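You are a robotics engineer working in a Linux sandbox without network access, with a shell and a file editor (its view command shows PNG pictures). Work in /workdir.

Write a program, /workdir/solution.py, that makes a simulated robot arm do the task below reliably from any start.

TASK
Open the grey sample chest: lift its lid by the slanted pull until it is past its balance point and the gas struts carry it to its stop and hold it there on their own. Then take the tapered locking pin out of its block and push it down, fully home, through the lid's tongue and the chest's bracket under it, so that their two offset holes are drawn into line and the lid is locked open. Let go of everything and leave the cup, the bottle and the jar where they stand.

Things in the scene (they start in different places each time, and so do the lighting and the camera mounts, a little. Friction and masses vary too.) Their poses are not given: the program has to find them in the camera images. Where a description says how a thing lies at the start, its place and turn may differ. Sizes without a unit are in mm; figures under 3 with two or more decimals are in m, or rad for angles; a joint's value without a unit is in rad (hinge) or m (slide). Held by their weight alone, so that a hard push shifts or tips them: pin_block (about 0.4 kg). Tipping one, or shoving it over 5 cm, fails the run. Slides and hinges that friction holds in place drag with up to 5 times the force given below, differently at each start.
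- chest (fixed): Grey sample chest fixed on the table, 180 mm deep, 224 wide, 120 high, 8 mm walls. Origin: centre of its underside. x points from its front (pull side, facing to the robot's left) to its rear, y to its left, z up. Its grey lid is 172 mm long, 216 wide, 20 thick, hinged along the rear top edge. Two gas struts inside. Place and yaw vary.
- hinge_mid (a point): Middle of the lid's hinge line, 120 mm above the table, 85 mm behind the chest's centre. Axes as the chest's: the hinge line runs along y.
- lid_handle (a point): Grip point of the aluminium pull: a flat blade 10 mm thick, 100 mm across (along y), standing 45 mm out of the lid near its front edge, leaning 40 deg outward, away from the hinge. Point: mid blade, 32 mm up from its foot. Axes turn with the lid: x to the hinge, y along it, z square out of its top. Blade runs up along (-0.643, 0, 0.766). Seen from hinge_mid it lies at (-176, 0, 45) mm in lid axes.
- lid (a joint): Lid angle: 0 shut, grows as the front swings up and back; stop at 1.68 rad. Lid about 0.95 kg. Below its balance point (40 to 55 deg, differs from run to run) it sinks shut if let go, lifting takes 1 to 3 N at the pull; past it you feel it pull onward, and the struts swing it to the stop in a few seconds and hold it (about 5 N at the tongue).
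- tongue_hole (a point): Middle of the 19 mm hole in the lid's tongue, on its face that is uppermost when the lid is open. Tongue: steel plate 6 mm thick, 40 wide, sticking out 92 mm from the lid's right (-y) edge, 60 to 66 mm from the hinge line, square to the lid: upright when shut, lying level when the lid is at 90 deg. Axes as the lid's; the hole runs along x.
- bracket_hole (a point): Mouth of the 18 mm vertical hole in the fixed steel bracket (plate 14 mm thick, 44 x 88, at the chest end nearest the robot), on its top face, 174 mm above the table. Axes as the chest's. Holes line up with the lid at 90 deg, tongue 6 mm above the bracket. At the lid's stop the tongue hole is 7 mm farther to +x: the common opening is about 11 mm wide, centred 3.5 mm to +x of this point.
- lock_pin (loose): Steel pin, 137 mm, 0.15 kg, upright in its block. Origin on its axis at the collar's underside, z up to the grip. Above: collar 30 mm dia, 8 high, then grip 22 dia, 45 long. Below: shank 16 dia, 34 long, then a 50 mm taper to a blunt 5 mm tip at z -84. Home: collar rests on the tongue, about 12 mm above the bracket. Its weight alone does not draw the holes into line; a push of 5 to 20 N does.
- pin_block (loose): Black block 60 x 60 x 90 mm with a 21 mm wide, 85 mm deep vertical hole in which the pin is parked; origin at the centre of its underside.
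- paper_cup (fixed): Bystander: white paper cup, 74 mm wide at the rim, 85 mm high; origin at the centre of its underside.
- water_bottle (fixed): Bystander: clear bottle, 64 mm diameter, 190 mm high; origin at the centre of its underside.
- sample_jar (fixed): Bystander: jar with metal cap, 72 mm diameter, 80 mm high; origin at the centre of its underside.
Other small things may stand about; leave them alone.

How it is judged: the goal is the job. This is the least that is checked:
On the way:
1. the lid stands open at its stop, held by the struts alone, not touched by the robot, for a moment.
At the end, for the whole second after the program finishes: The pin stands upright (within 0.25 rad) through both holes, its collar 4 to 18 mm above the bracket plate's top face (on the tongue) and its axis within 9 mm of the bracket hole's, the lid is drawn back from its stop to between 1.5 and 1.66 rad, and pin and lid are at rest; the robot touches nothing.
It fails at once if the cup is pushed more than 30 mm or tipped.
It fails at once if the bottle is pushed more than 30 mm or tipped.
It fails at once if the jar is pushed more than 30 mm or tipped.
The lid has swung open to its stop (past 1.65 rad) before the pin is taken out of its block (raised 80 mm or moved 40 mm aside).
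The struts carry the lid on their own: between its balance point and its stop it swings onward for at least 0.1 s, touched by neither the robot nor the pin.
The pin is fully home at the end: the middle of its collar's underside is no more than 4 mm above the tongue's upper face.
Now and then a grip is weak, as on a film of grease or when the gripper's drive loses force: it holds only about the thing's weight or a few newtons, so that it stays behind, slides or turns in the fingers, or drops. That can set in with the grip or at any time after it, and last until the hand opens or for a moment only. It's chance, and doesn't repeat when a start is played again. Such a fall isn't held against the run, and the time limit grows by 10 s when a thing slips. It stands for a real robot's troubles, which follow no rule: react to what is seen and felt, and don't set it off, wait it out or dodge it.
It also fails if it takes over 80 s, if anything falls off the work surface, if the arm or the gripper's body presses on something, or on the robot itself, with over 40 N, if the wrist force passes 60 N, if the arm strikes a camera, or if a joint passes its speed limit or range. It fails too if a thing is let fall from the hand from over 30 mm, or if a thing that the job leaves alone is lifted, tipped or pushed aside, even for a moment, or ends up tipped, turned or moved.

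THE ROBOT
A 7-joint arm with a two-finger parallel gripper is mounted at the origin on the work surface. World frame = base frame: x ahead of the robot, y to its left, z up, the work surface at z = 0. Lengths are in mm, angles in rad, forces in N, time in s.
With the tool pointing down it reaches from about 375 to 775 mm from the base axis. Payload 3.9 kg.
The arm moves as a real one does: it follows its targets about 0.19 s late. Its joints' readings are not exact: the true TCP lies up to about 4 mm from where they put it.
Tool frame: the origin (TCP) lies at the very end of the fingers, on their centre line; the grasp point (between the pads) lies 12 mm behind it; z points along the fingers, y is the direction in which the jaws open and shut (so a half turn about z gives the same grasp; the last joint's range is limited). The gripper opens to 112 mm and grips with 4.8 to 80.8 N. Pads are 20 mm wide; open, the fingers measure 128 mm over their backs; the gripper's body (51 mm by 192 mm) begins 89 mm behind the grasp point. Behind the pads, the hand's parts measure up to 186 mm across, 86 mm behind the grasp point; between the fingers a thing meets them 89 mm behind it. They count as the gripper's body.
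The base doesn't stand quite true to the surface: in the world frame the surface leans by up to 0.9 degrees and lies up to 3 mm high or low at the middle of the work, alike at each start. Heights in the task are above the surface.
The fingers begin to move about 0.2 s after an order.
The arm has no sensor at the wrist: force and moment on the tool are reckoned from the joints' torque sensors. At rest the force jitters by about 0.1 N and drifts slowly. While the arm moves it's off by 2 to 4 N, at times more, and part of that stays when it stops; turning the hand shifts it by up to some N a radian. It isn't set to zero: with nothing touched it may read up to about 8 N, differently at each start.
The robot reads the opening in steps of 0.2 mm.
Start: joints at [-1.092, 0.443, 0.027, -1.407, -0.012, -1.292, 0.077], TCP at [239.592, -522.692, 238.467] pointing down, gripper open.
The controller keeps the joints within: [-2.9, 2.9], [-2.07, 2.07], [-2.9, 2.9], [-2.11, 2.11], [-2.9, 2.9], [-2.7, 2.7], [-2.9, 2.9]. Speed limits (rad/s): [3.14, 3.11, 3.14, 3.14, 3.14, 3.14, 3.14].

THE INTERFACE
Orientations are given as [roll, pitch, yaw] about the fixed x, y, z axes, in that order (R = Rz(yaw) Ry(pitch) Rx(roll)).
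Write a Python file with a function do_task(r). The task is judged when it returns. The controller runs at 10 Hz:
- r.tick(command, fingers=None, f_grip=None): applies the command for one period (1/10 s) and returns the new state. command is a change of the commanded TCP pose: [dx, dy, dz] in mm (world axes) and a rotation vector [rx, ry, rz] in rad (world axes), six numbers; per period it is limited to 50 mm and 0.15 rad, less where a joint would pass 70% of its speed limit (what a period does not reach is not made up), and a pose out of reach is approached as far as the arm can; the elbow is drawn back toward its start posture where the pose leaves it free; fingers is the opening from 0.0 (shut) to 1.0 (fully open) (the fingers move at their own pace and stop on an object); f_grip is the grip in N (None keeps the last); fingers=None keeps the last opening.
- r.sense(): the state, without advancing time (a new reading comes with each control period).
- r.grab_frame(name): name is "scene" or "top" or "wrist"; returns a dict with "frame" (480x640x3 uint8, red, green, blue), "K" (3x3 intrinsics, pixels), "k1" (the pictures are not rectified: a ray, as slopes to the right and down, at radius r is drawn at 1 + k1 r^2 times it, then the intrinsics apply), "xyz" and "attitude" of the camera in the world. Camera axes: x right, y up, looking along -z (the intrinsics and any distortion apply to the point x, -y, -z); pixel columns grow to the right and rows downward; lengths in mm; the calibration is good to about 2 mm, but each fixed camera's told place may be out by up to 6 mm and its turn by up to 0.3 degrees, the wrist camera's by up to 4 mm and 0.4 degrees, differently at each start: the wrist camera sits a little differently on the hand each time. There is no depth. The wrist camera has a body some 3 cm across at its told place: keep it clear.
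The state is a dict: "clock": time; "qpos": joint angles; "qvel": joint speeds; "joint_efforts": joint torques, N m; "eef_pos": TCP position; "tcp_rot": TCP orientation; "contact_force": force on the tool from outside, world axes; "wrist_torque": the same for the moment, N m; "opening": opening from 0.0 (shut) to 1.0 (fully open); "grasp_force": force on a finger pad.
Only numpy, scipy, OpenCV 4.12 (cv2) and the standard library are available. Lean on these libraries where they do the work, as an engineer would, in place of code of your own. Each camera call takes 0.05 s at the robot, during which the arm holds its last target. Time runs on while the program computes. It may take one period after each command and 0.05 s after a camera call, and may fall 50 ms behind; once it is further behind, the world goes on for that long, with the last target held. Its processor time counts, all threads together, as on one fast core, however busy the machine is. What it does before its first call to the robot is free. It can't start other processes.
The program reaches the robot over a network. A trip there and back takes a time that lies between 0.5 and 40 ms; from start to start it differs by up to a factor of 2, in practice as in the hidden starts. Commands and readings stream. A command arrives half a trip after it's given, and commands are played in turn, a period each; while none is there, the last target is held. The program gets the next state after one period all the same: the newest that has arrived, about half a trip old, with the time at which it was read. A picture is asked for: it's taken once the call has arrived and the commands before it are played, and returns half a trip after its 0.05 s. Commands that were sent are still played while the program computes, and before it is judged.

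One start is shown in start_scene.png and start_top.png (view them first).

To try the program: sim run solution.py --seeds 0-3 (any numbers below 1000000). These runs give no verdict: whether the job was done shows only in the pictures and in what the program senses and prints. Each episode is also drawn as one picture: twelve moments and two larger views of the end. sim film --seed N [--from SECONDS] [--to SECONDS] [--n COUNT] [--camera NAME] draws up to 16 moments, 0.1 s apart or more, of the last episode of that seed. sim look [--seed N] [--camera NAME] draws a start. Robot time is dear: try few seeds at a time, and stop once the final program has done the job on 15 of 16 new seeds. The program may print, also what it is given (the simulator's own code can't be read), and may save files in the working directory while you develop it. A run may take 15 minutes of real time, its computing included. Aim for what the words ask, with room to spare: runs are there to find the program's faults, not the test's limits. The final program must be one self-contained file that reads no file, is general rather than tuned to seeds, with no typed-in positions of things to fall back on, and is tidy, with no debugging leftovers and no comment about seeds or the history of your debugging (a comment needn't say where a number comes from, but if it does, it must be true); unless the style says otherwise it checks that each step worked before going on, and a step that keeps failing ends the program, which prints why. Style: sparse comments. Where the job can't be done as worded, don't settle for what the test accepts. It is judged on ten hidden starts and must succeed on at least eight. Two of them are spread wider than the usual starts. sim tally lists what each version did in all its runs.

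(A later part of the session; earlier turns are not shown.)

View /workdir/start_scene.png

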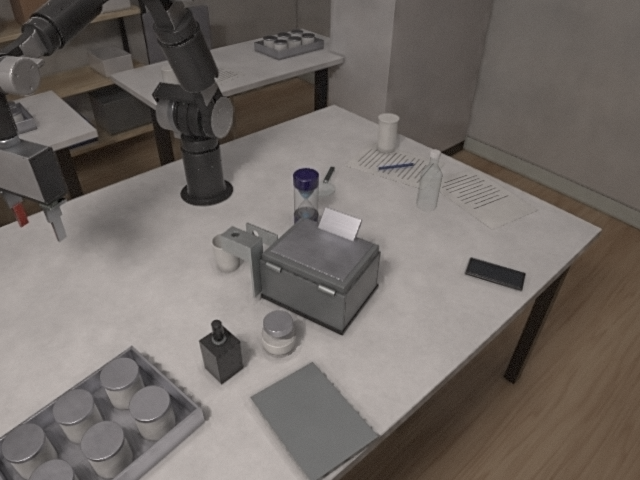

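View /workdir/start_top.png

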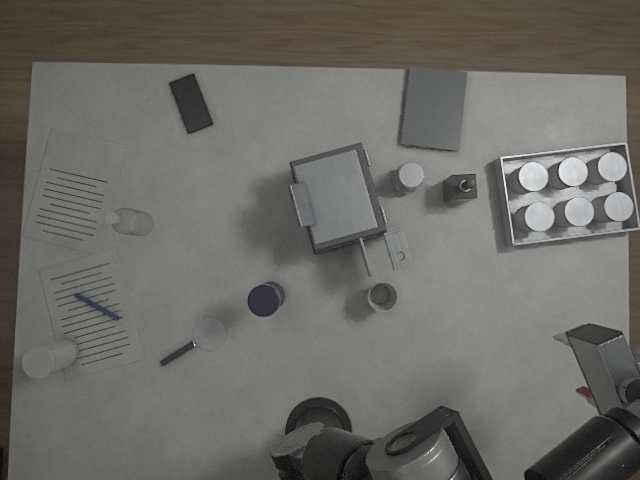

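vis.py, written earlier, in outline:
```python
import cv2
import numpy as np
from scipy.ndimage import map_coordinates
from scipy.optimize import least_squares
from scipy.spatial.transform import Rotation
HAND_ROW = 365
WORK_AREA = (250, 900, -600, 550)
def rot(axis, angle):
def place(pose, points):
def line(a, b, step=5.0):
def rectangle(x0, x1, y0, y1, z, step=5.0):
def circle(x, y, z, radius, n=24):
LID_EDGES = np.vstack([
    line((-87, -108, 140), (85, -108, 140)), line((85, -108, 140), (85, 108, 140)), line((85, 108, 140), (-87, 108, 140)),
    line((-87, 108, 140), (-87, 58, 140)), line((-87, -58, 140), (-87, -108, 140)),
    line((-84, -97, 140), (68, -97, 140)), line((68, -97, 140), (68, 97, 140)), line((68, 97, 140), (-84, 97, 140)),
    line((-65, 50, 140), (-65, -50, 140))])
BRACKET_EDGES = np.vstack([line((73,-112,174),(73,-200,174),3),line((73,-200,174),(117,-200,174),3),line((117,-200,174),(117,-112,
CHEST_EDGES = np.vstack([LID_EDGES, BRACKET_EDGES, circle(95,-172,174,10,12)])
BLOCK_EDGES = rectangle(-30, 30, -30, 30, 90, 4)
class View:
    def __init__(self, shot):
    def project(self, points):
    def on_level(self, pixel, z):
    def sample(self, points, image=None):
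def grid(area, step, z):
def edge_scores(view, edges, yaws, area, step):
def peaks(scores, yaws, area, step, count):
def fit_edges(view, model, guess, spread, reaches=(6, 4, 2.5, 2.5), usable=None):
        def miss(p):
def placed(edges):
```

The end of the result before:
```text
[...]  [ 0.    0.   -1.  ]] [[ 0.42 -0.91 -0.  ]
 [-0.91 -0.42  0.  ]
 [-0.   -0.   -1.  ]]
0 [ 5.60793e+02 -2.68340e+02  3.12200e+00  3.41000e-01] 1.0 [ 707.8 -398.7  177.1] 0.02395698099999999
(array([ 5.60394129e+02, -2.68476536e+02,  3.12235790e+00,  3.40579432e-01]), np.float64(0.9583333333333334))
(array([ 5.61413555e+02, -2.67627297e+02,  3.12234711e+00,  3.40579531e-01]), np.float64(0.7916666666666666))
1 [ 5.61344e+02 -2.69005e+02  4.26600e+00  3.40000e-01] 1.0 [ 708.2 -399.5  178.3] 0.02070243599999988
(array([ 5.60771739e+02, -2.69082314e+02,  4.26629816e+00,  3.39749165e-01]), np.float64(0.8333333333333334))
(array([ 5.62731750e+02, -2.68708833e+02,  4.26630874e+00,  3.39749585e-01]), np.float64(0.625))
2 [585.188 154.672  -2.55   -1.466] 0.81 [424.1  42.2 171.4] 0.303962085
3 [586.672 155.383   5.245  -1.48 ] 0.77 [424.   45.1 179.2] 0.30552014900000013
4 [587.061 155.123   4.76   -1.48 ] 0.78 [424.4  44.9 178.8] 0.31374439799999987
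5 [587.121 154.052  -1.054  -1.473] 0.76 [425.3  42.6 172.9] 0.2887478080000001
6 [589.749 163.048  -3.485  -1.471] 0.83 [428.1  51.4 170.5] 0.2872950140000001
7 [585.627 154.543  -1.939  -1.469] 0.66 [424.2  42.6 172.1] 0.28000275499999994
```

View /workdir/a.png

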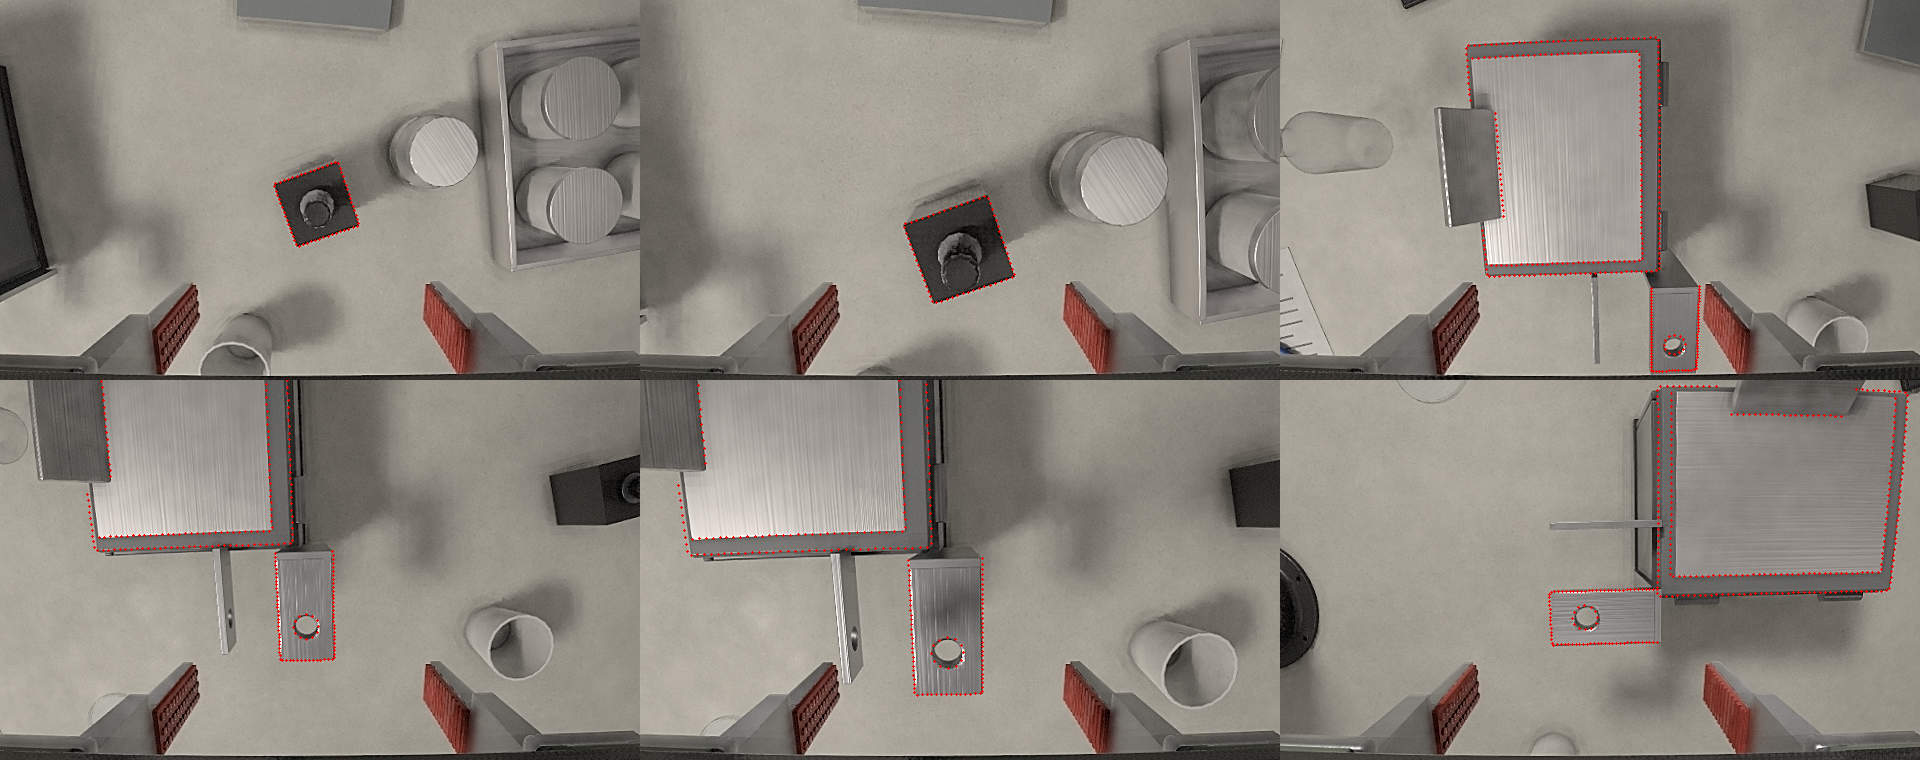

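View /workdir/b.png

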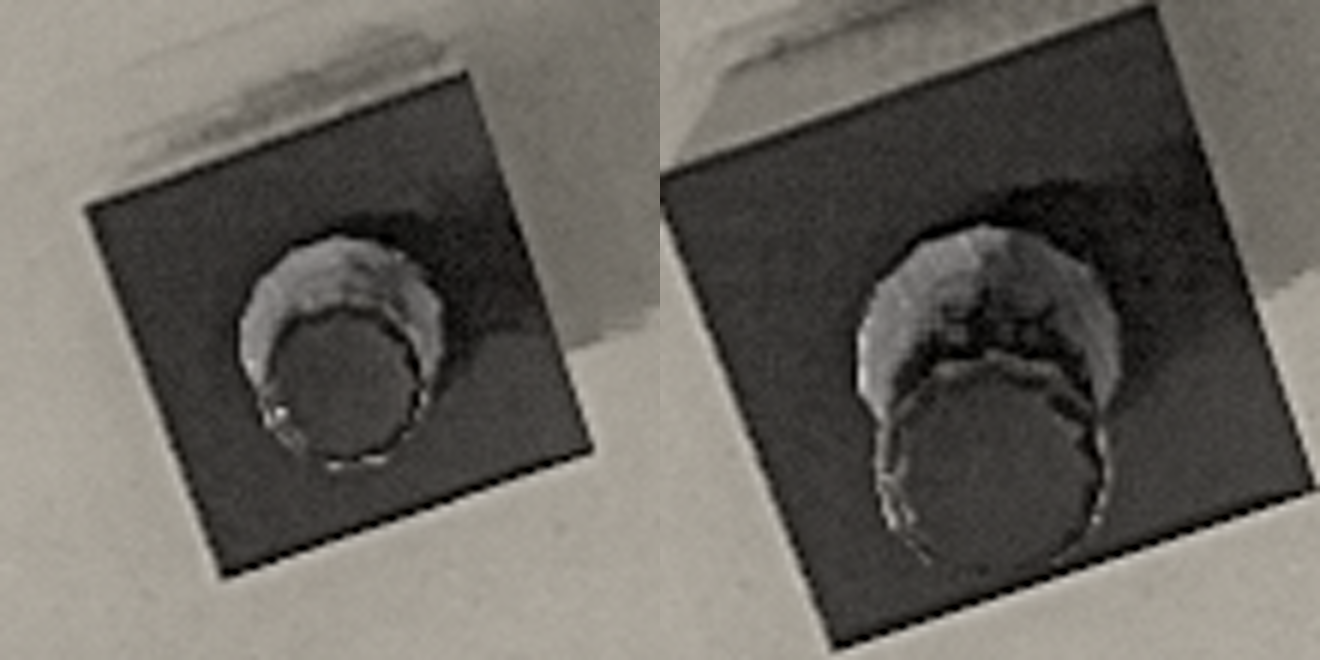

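```bash
cd /workdir; cat > t3.py <<'E'
from vis import *
import pickle,glob
I=[]
for p in sorted(glob.glob('data/p0_*')):
    f=pickle.load(open(p,'rb'))[2];v=View(f);s=f['state'];R=Rotation.from_euler('xyz',s['tcp_rot']).as_matrix()
    T=lambda P:np.array(P)@R.T+s['eef_pos']
    rgb=v.rgb.astype(float); red=(rgb[...,0]>1.5*rgb[...,1]+5)&(rgb[...,0]>1.5*rgb[...,2])
    red[:260]=0;red[385:]=0;red[:,:120]=0;red[:,520:]=0
    out=[]
    for sl in (slice(0,320),slice(320,640)):
        y,x=np.nonzero(red[:,sl]);x=x+sl.start
        out+=[x.mean(),y.mean(),x.min(),x.max(),y.min(),y.max(),len(x)]
    print(np.round(out,1))
    im=cv2.resize(v.rgb[270:390,130:500,::-1],None,fx=5,fy=5,interpolation=cv2.INTER_CUBIC)
    for sy in(-56,56):
        for u in v.project(T([[x,sy,z] for x in(-10,10) for z in(0,-24,-40)])): cv2.circle(im,(int((u[0]-130+.5)*5),int((u[1]-270+.5)*5)),3,(0,255,0),-1)
    I.append(im)
cv2.imwrite('a.png',np.vstack(I[:3]))
E
python3 t3.py
```

View /workdir/a.png

```text
[ 173.3  327.2  152.   198.   285.   373.  1498.   447.4  330.1  424.
  469.   284.   374.  2170. ]
[ 164.   330.1  143.   191.   283.   370.  1888.   445.1  352.4  416.
  457.   300.   369.   365. ]
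[ 174.4  317.6  153.   198.   277.   352.  1753.   438.7  317.9  423.
  459.   282.   351.   608. ]
[ 171.5  327.6  153.   199.   284.   371.  1004.   444.9  330.3  422.
  468.   285.   374.  2180. ]
[ 168.3  322.8  148.   195.   281.   365.  1245.   445.3  324.6  422.
  469.   281.   367.  2142. ]
[ 166.   324.8  146.   194.   283.   364.  1208.   441.9  323.4  420.
  463.   281.   364.  1730. ]
[ 173.4  310.6  153.   199.   272.   347.  1095.   445.   311.7  423.
  467.   274.   348.  1334. ]
[ 171.8  327.5  150.   197.   282.   371.  1918.   448.3  326.   425.
  471.   282.   369.  2185. ]
[ 168.4  326.8  146.   194.   285.   367.  1713.   441.6  326.   420.
  462.   283.   368.  1679. ]
[ 177.8  326.1  156.   201.   284.   370.  1249.   445.2  327.   424.
  468.   285.   371.  1112. ]
[ 169.   332.6  154.   199.   287.   365.   775.   447.7  324.   426.
  471.   280.   365.  1558. ]
[ 165.   328.3  146.   192.   285.   367.  1447.   436.8  326.1  415.
  460.   282.   367.  2074. ]
[ 165.9  323.4  144.   194.   279.   363.  1650.   446.   324.1  422.
  472.   279.   363.  2290. ]
[ 170.   327.7  152.   198.   283.   370.   812.   445.8  328.   423.
  469.   284.   370.  2073. ]
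[ 175.1  324.9  154.   200.   280.   366.   473.   450.3  327.   427.
  473.   281.   368.  2113. ]
[ 169.   328.5  146.   195.   286.   374.  1912.   450.8  328.9  423.
  464.   288.   374.    90. ]
[ 158.1  328.1  140.   187.   285.   363.   322.   436.8  324.4  415.
  459.   281.   364.  2070. ]
[ 166.6  317.6  145.   194.   276.   358.  1452.   444.6  321.6  422.
  468.   278.   360.  2072. ]
[ 171.   330.9  149.   197.   285.   379.  2011.   446.5  332.7  424.
  469.   286.   377.  2094. ]
[ 157.9  331.3  143.   190.   292.   365.  1078.   439.7  325.9  417.
  464.   282.   368.  2031. ]
```

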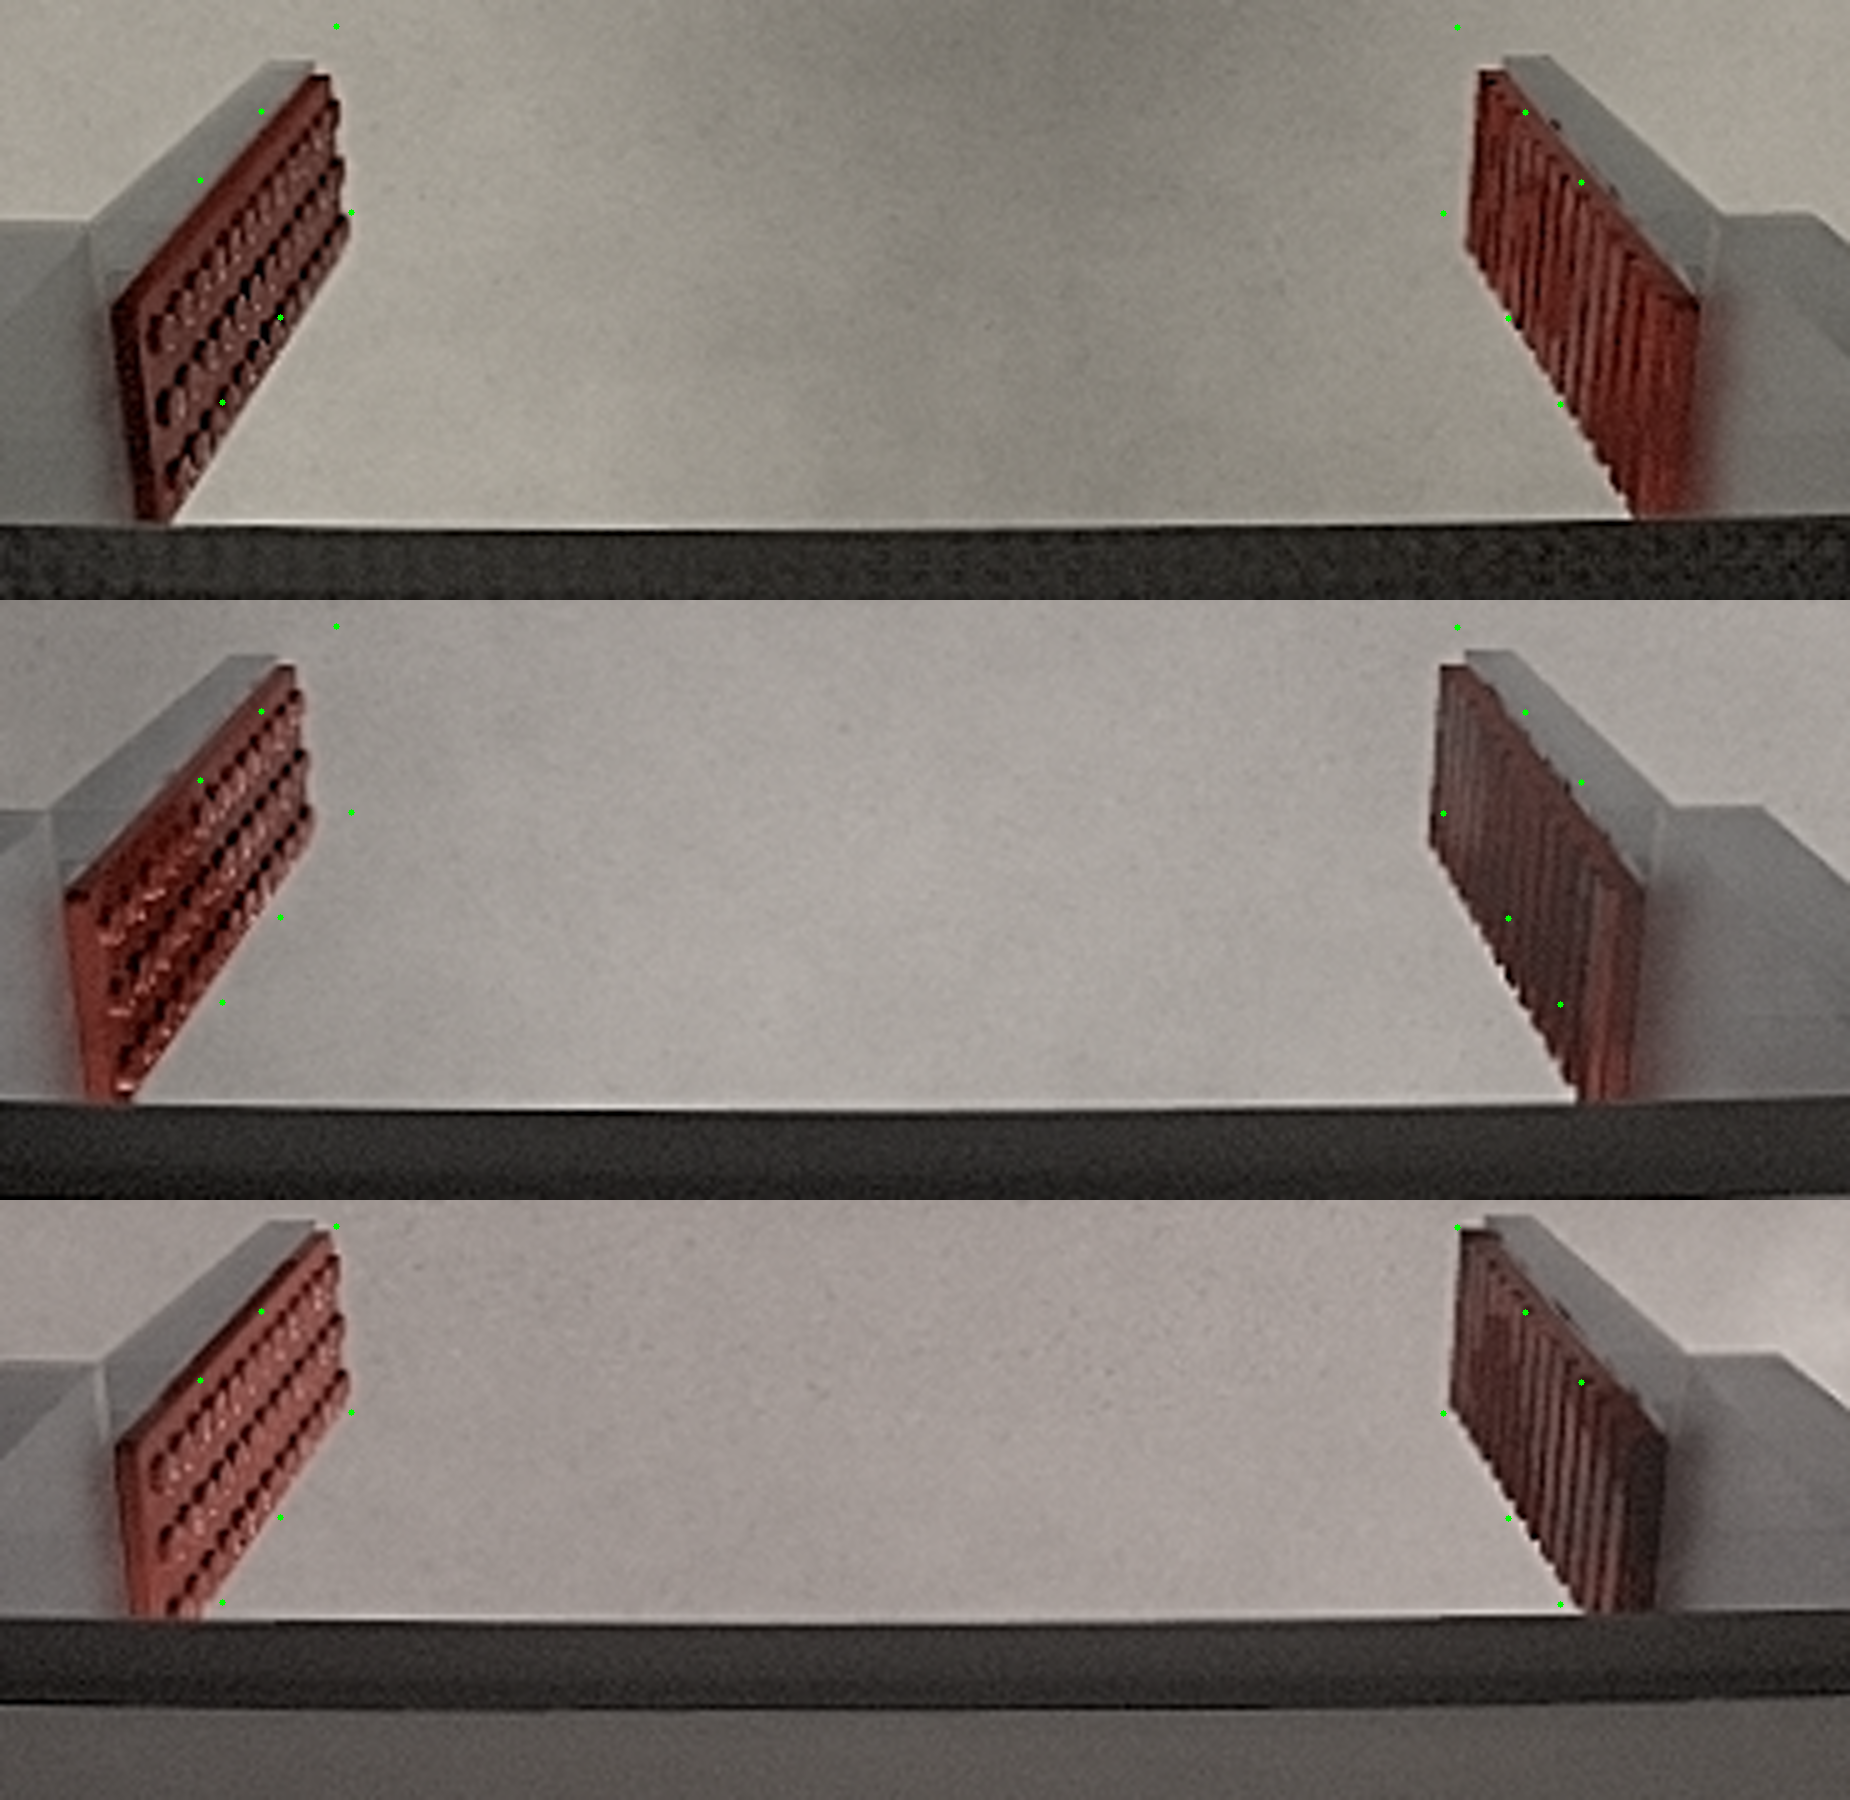

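```bash
cd /workdir; cat >> vis.py <<'E'

FINGER_EDGES = np.vstack([e for s in (-1, 1) for e in (
    line((-8, 56 * s, 0), (8, 56 * s, 0), 1.5), line((-9.5, 56 * s, -3), (-9.5, 56 * s, -35), 3),
    line((10, 64 * s, -3), (10, 64 * s, -40), 3), line((10, 60 * s, 0), (10, 63.5 * s, 0), 1))])

def mount_error(view, pos, R):
    """Shift of the wrist camera, in tool axes, that puts the open fingers where they are seen."""
    def model(shift):
        return (FINGER_EDGES - [shift, (0, 0, 0)]) @ R.T + [pos, (0, 0, 0)]
    starts = [(x, y, 0) for x in (-3, 0, 3) for y in (-3, 0, 3)]
    return max((fit_edges(view, model, s, (6, 6, 4), (5, 3, 2)) for s in starts), key=lambda f: f[1])
E
cat > t3.py <<'E'
from vis import *
import vis
import pickle,glob,time
I=[]
for p in sorted(glob.glob('data/p0_*')):
    f=pickle.load(open(p,'rb'))[2];v=View(f);s=f['state'];R=Rotation.from_euler('xyz',s['tcp_rot']).as_matrix()
    t=time.process_time();d,q=mount_error(v,s['eef_pos'],R);print(d.round(1),round(q,2),round(time.process_time()-t,2))
    im=cv2.resize(v.rgb[265:375,130:500,::-1],None,fx=2.5,fy=2.5,interpolation=cv2.INTER_CUBIC)
    for u in v.project((FINGER_EDGES[:,0]-d)@R.T+s['eef_pos']): cv2.circle(im,(int((u[0]-130+.5)*2.5),int((u[1]-265+.5)*2.5)),1,(0,255,0),-1)
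    I.append(im)
cv2.imwrite('a.png',np.vstack([np.hstack(I[i:i+2]) for i in range(0,10,2)]))
E
python3 t3.py
```

View /workdir/a.png

```text
[ 1.7 -1.1  5.3] 0.91 0.08
[1.1 2.7 4.6] 0.89 0.08
[-1.3 -0.1  1. ] 0.9 0.07
[ 2.3 -0.7  3.5] 0.97 0.08
[-0.6 -0.   5.7] 0.91 0.07
[-0.2  0.8  5.1] 0.89 0.07
[-3.4 -0.9  2.5] 0.99 0.07
[-0.3 -1.2  7. ] 0.9 0.08
[0.4 1.2 5. ] 0.91 0.08
[ 2.5 -1.4  3. ] 0.91 0.08
[-0.7 -1.7  4.7] 0.96 0.08
[1.6 2.6 2.1] 0.83 0.07
[-1.6  0.5  6.5] 0.94 0.08
[ 1.2 -0.8  4.5] 0.93 0.07
[-0.6 -2.2  5.7] 0.99 0.07
[1.7 0.6 5.9] 0.94 0.08
[-0.7  3.7  6.2] 0.91 0.07
[-2.8  0.6  6.6] 0.96 0.08
[ 1.7 -0.5  6.8] 0.94 0.07
[0.2 2.1 3.7] 0.99 0.07
```

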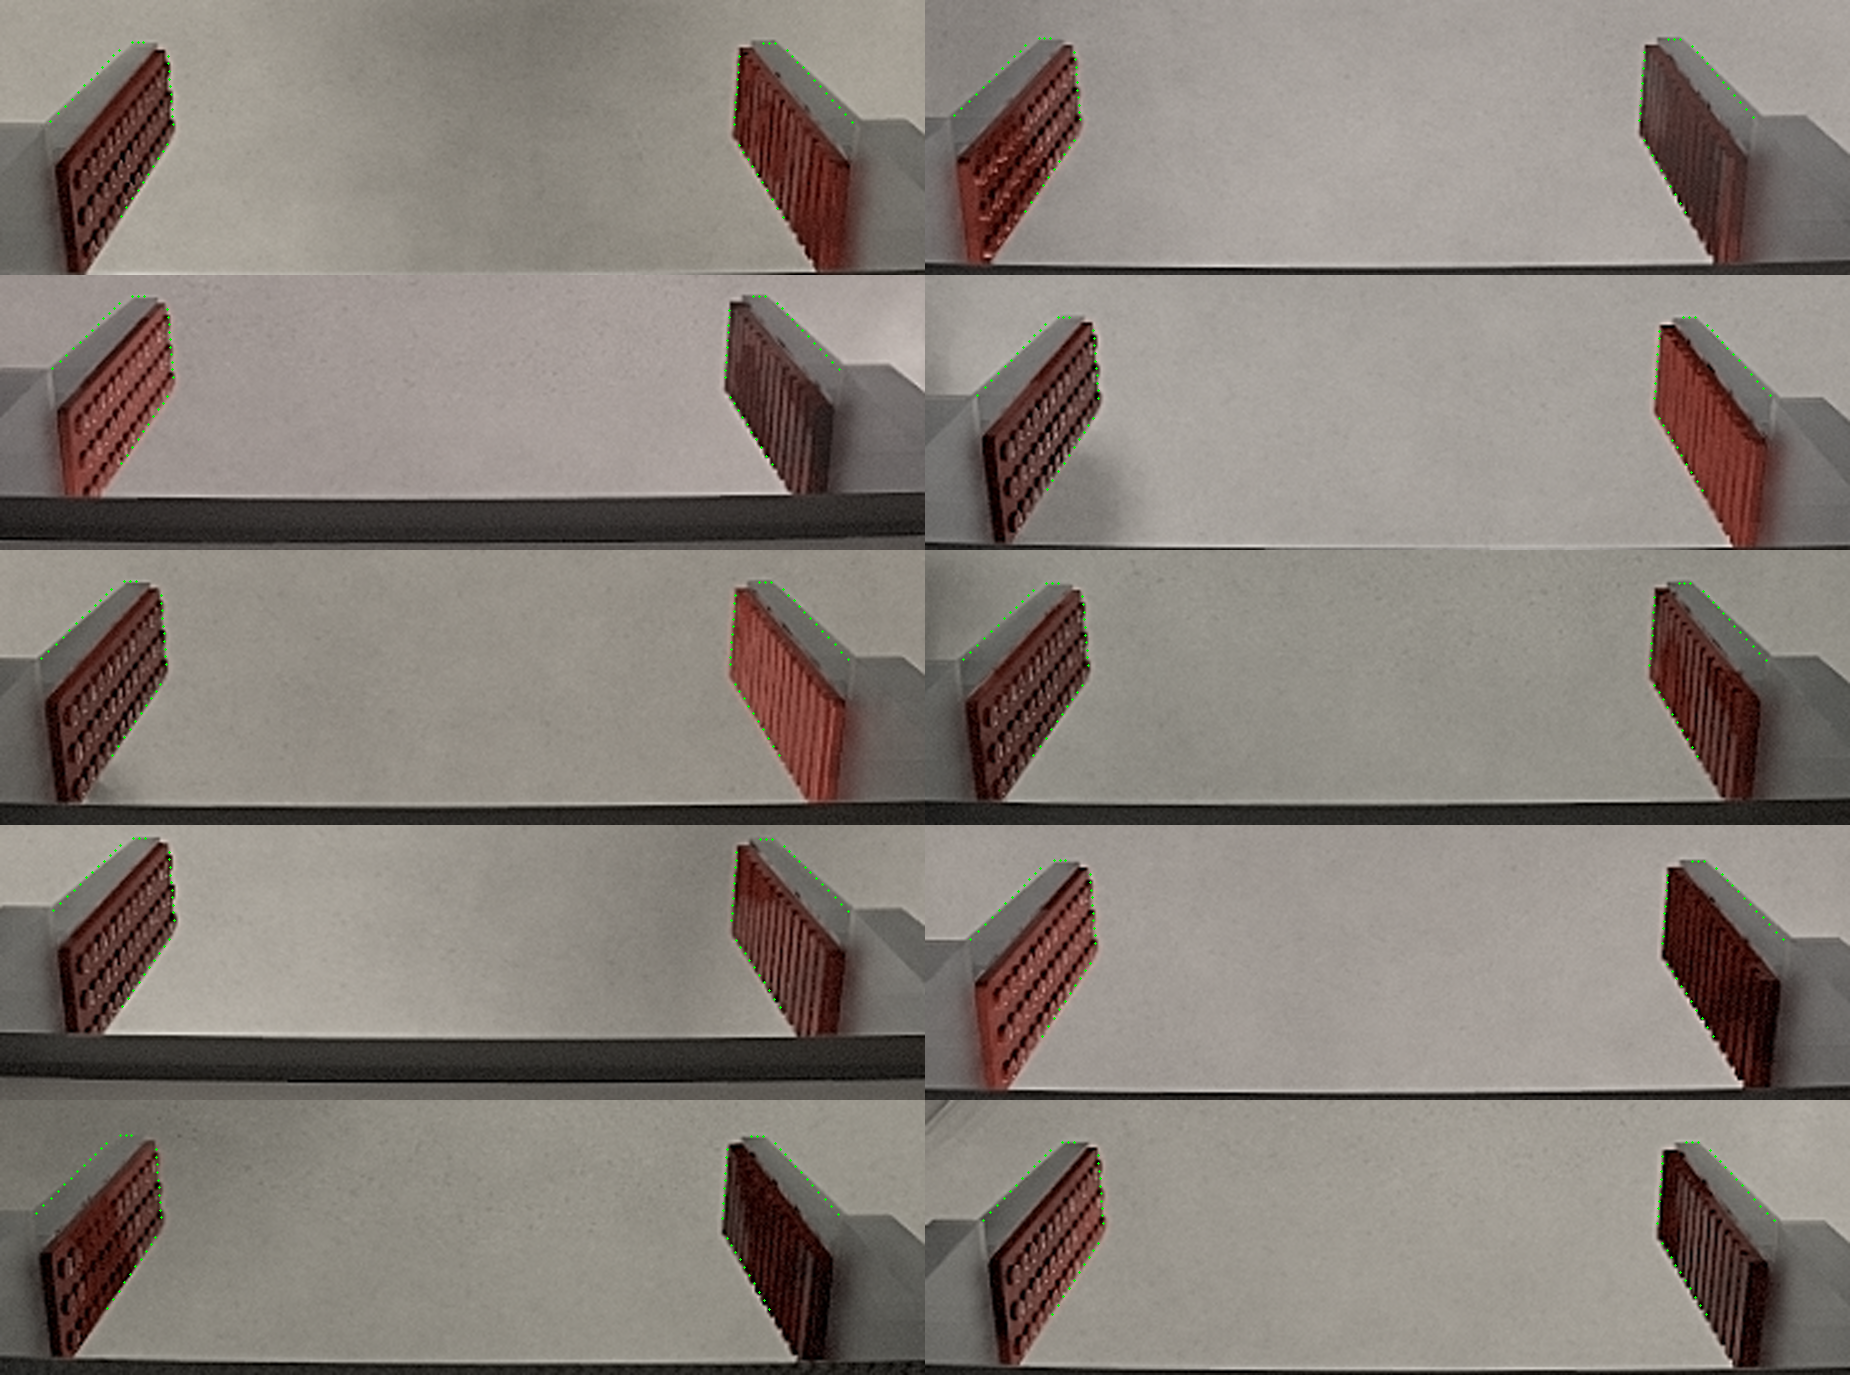

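```bash
cd /workdir; sed -i 's/line((-8, 56 \* s, 0), (8, 56 \* s, 0), 1.5), line((-9.5, 56 \* s, -3), (-9.5, 56 \* s, -35), 3),/line((-8, 56 * s, -3), (8, 56 * s, -3), 1.5), line((-9.5, 56 * s, -6), (-9.5, 56 * s, -38), 3),/; s/line((10, 64 \* s, -3), (10, 64 \* s, -40), 3), line((10, 60 \* s, 0), (10, 63.5 \* s, 0), 1))/line((10, 64 * s, -6), (10, 64 * s, -43), 3), line((10, 60 * s, -3), (10, 63.5 * s, -3), 1))/' vis.py
cat > ctl.py <<'E'

from scipy.ndimage import maximum_filter
HINGE = np.array([85.0, 0, 120]); HOLE = np.array([95.0, -172, 174])
DOWN = np.array([[0.0, 1, 0], [1, 0, 0], [0, 0, -1]])
class Arm:
    def __init__(self, r):
        self.r, self.state = r, r.sense()
        self.pos, self.R = self.tcp()
        self.mount = np.zeros(3)
        self.hand = {}
    def tcp(self):
        return np.array(self.state["eef_pos"]), rot("xyz", self.state["tcp_rot"])
    def step(self, pos=None, R=None):
        pos = self.pos if pos is None else np.array(pos, float)
        R = self.R if R is None else R
        self.state = self.r.tick(np.r_[pos - self.pos, Rotation.from_matrix(R @ self.R.T).as_rotvec()], **self.hand)
        self.pos, self.R = pos, R
    def wait(self, n):
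        for _ in range(n): self.step()
    def fingers(self, mm, force=None):
        self.hand = dict(fingers=mm / 112, f_grip=force)
    def move(self, pos, R=None, speed=350):
        p0, R0 = self.pos, self.R
        turn = Rotation.from_matrix((R0 if R is None else R) @ R0.T).as_rotvec()
        d = np.linalg.norm(pos - p0)
        for u in ease(max(1.6 * d / speed, 1.6*np.linalg.norm(turn), np.sqrt(d / 110))):
            self.step(p0 + u * (pos - p0), Rotation.from_rotvec(u * turn).as_matrix() @ R0)
    def look(self, name="wrist"):
        view = View(self.r.grab_frame(name))
        if name == "wrist": view.pos = view.pos + self.tcp()[1] @ self.mount
        return view
def ease(seconds):
    n = int(seconds * 10) + 2
    return (1 - np.cos(np.pi * np.arange(1, n + 1) / n)) / 2

def do_task(r):
    arm = Arm(r)
    top, sc, w = arm.look("top"), arm.look("scene"), arm.look()
    arm.mount, q = mount_error(w, *arm.tcp()); print('mount', arm.mount.round(1), q)
    yaws=np.radians(np.arange(-150,-14,2.5))
    chest=peaks(edge_scores(top,CHEST_EDGES,yaws,WORK_AREA,3),yaws,WORK_AREA,3,1)[0][0]
    yaws=np.radians(np.arange(0,90,7.5))
    S=edge_scores(top,BLOCK_EDGES,yaws,WORK_AREA,3)
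    S2=maximum_filter(edge_scores(sc,BLOCK_EDGES,yaws,WORK_AREA,3),(1,9,9))
    D=0
    for v in (top,sc):
        L=np.log(v.sample(grid(WORK_AREA,3,75))+10)
        D=D+np.minimum(cv2.blur(L,(61,61))-cv2.blur(L,(15,15)),.6)
    block=peaks(S+.5*S2+.5*D,yaws,WORK_AREA,3,1)[0][0]
    print(chest,block)
    hand=lambda a=0: rot('z',chest[3])@rot('y',a)@DOWN
    mark('go')
    arm.move(place(chest,HOLE+[0,0,125]),hand()); arm.wait(5)
    brk,q=locate(arm.look(),CHEST_EDGES,chest,30,[-.04,-.02,0,.02,.04]);print('brk',brk.round(3),q)
    chest=brk
    arm.fingers(112)
    arm.move(place(chest,[-20,-60,320]),hand()); arm.wait(4)
    chest,q=fit_edges(arm.look(),placed(CHEST_EDGES),chest,(20,20,4,.2));print('chest',chest.round(3),q)
    def pull(th,back=0):
        a=max(th-np.radians(40),np.radians(-22))
        R=hand(a); g=place(chest,HINGE+rot('y',th)@[-176,-15,45])
        return g+R[:,2]*(11-back),R
    arm.fingers(56,12)
    mark('pre')
    arm.move(*pull(0,55)); arm.move(*pull(0),speed=120); arm.wait(3); arm.look()
    mark('close')
    arm.fingers(0,12); arm.wait(8); arm.look('scene')
    mark('lift')
    for u in ease(3.5): arm.step(*pull(u*np.radians(66)))
    arm.wait(3); arm.look()
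    mark('rel')
    arm.fingers(56); arm.wait(4)
    arm.move(*pull(np.radians(66),75))
    mark('away')
    arm.fingers(112)
    arm.move(place(chest,[95,-172,345]),hand()); arm.look()
    arm.move(place(brk,HOLE+[0,0,125]),hand())
    for i in range(3): arm.wait(5); arm.look()
    mark('block')
    arm.move(np.r_[block[:2],260]); arm.move(np.r_[block[:2],180]); arm.wait(4)
    block,q=locate(arm.look(),BLOCK_EDGES,block,30,np.arange(-3,4)*.06);print('block',block.round(3),q)
    arm.fingers(50,40)
    arm.move(place(block,[0,0,160])); arm.move(place(block,[0,0,104]),speed=100); arm.wait(5); arm.look()
    mark('close')
    arm.fingers(0,40); arm.wait(8); arm.look()
    mark('lift')
    arm.move(place(block,[0,0,305]),speed=250); arm.wait(3); arm.look()
    mark('carry')
    arm.move(place(brk,HOLE+[3.5,0,125])); arm.wait(6); arm.look(); arm.look('scene')
    mark('insert')
    f0=arm.state['contact_force']
    while arm.pos[2]>190:
        h=arm.pos[2]-brk[2]-174-2.5
        arm.step(place(brk,HOLE+[np.interp(h,[50,80],[1,3.5]),0,h]))
        if np.linalg.norm(arm.state['contact_force']-f0)>22: break
    arm.wait(5); arm.look()
    mark('rel')
    arm.fingers(50); arm.wait(6); arm.move(arm.pos+[0,0,90]); arm.wait(3); arm.look(); arm.look('scene')
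E
cat > rec.py <<'E'

import pickle, glob, traceback, builtins
_LOG=[]; _FR=[]; _MK=[]
class _Rec:
    def __init__(s,r): s.r=r; s.st=r.sense()
    def sense(s): s.st=s.r.sense(); return s.st
    def tick(s,c,**k):
        s.st=s.r.tick(c,**k); _LOG.append(dict(s.st,cmd=np.array(c),**k)); return s.st
    def grab_frame(s,n):
        f=s.r.grab_frame(n); _FR.append(dict(f,name=n,state=s.st)); return f
def mark(t): _MK.append((len(_LOG),t))
_task=do_task
def do_task(r):
    R=_Rec(r)
    try: _task(R)
    except Exception: traceback.print_exc(); print(traceback.format_exc())
    n='data/r_%03d.pkl'%len(glob.glob('data/r_*'))
    pickle.dump((_FR,_LOG,_MK),open(n,'wb')); print(n)
E
cat > show.py <<'E'
import sys,pickle,numpy as np,cv2
np.set_printoptions(suppress=True,linewidth=200)
F,L,M=pickle.load(open('data/r_%03d.pkl'%int(sys.argv[1]),'rb'))
M=dict(M)
a,b=(float(sys.argv[2]),float(sys.argv[3])) if len(sys.argv)>3 else (0,0)
p=F[0]['state']['eef_pos'].copy()
for i,s in enumerate(L):
    p=p+s['cmd'][:3]
    if i in M: print('--',M[i],round(s['clock'],1))
    if a<=s['clock']<=b: print('%5.1f'%s['clock'],s['eef_pos'].round(1),(s['eef_pos']-p).round(1),'F',s['contact_force'].round(1),'T',s['wrist_torque'].round(2),'o %.1f g %.1f'%(s['opening']*112,s['grasp_force']))
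Q=np.array([s['qpos'] for s in L]);print(Q.min(0).round(2),Q.max(0).round(2))
I=[]
for i,f in enumerate(F):
    im=f['frame'][:400,:,::-1].copy(); cv2.putText(im,'%d %.1f'%(i,f['state']['clock']),(5,20),0,.6,(0,0,255),2); I.append(im)
I=I[3:]
while len(I)%4: I.append(I[0]*0)
im=np.vstack([np.hstack(I[i:i+4]) for i in range(0,len(I),4)]); cv2.imwrite('a.png',cv2.resize(im,None,fx=.75,fy=.75,interpolation=cv2.INTER_AREA))
E
cat vis.py ctl.py rec.py > dev.py; sim run dev.py --seeds 0; python3 show.py 0 8 60 | cut -c1-150 > log.txt; grep -n -e -- log.txt; tail -1 log.txt
```

View /workdir/a.png

```text
seed 0: ran (38.87 s, 1.46 s of it while the program computed)
  peaks (forces smoothed over 0.04 s; joint_speed as a share of its limit): {'wrist_N': 59.59, 'joint_speed': 0.18}
  printed:
    mount [ 1.6 -1.1  2.2] 0.9428571428571428
    [595.         153.           0.          -1.48352986] [ 5.65000000e+02 -2.70000000e+02  0.00000000e+00  3.92699082e-01]
    brk [588.114 156.528   2.888  -1.479] 0.746606334841629
    chest [587.081 155.428  -4.987  -1.463] 0.7980769230769231
    block [ 5.62873e+02 -2.67971e+02  2.10100e+00  3.40000e-01] 1.0
    data/r_000.pkl
seed 0 drawn, picture: /workdir/pics/film_22_0.png
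1 run
1:-- go 1.6
2:-- pre 7.1
18:-- close 9.7
27:-- lift 10.5
68:-- rel 14.6
83:-- away 16.0
119:-- block 19.8
174:-- close 25.3
183:-- lift 26.2
202:-- carry 28.0
228:-- insert 30.7
277:-- rel 35.5
[-1.09  0.   -0.09 -1.87 -0.4  -1.61 -0.5 ] [ 0.64  0.71  0.35 -1.11  0.39 -1.06  0.69]
```

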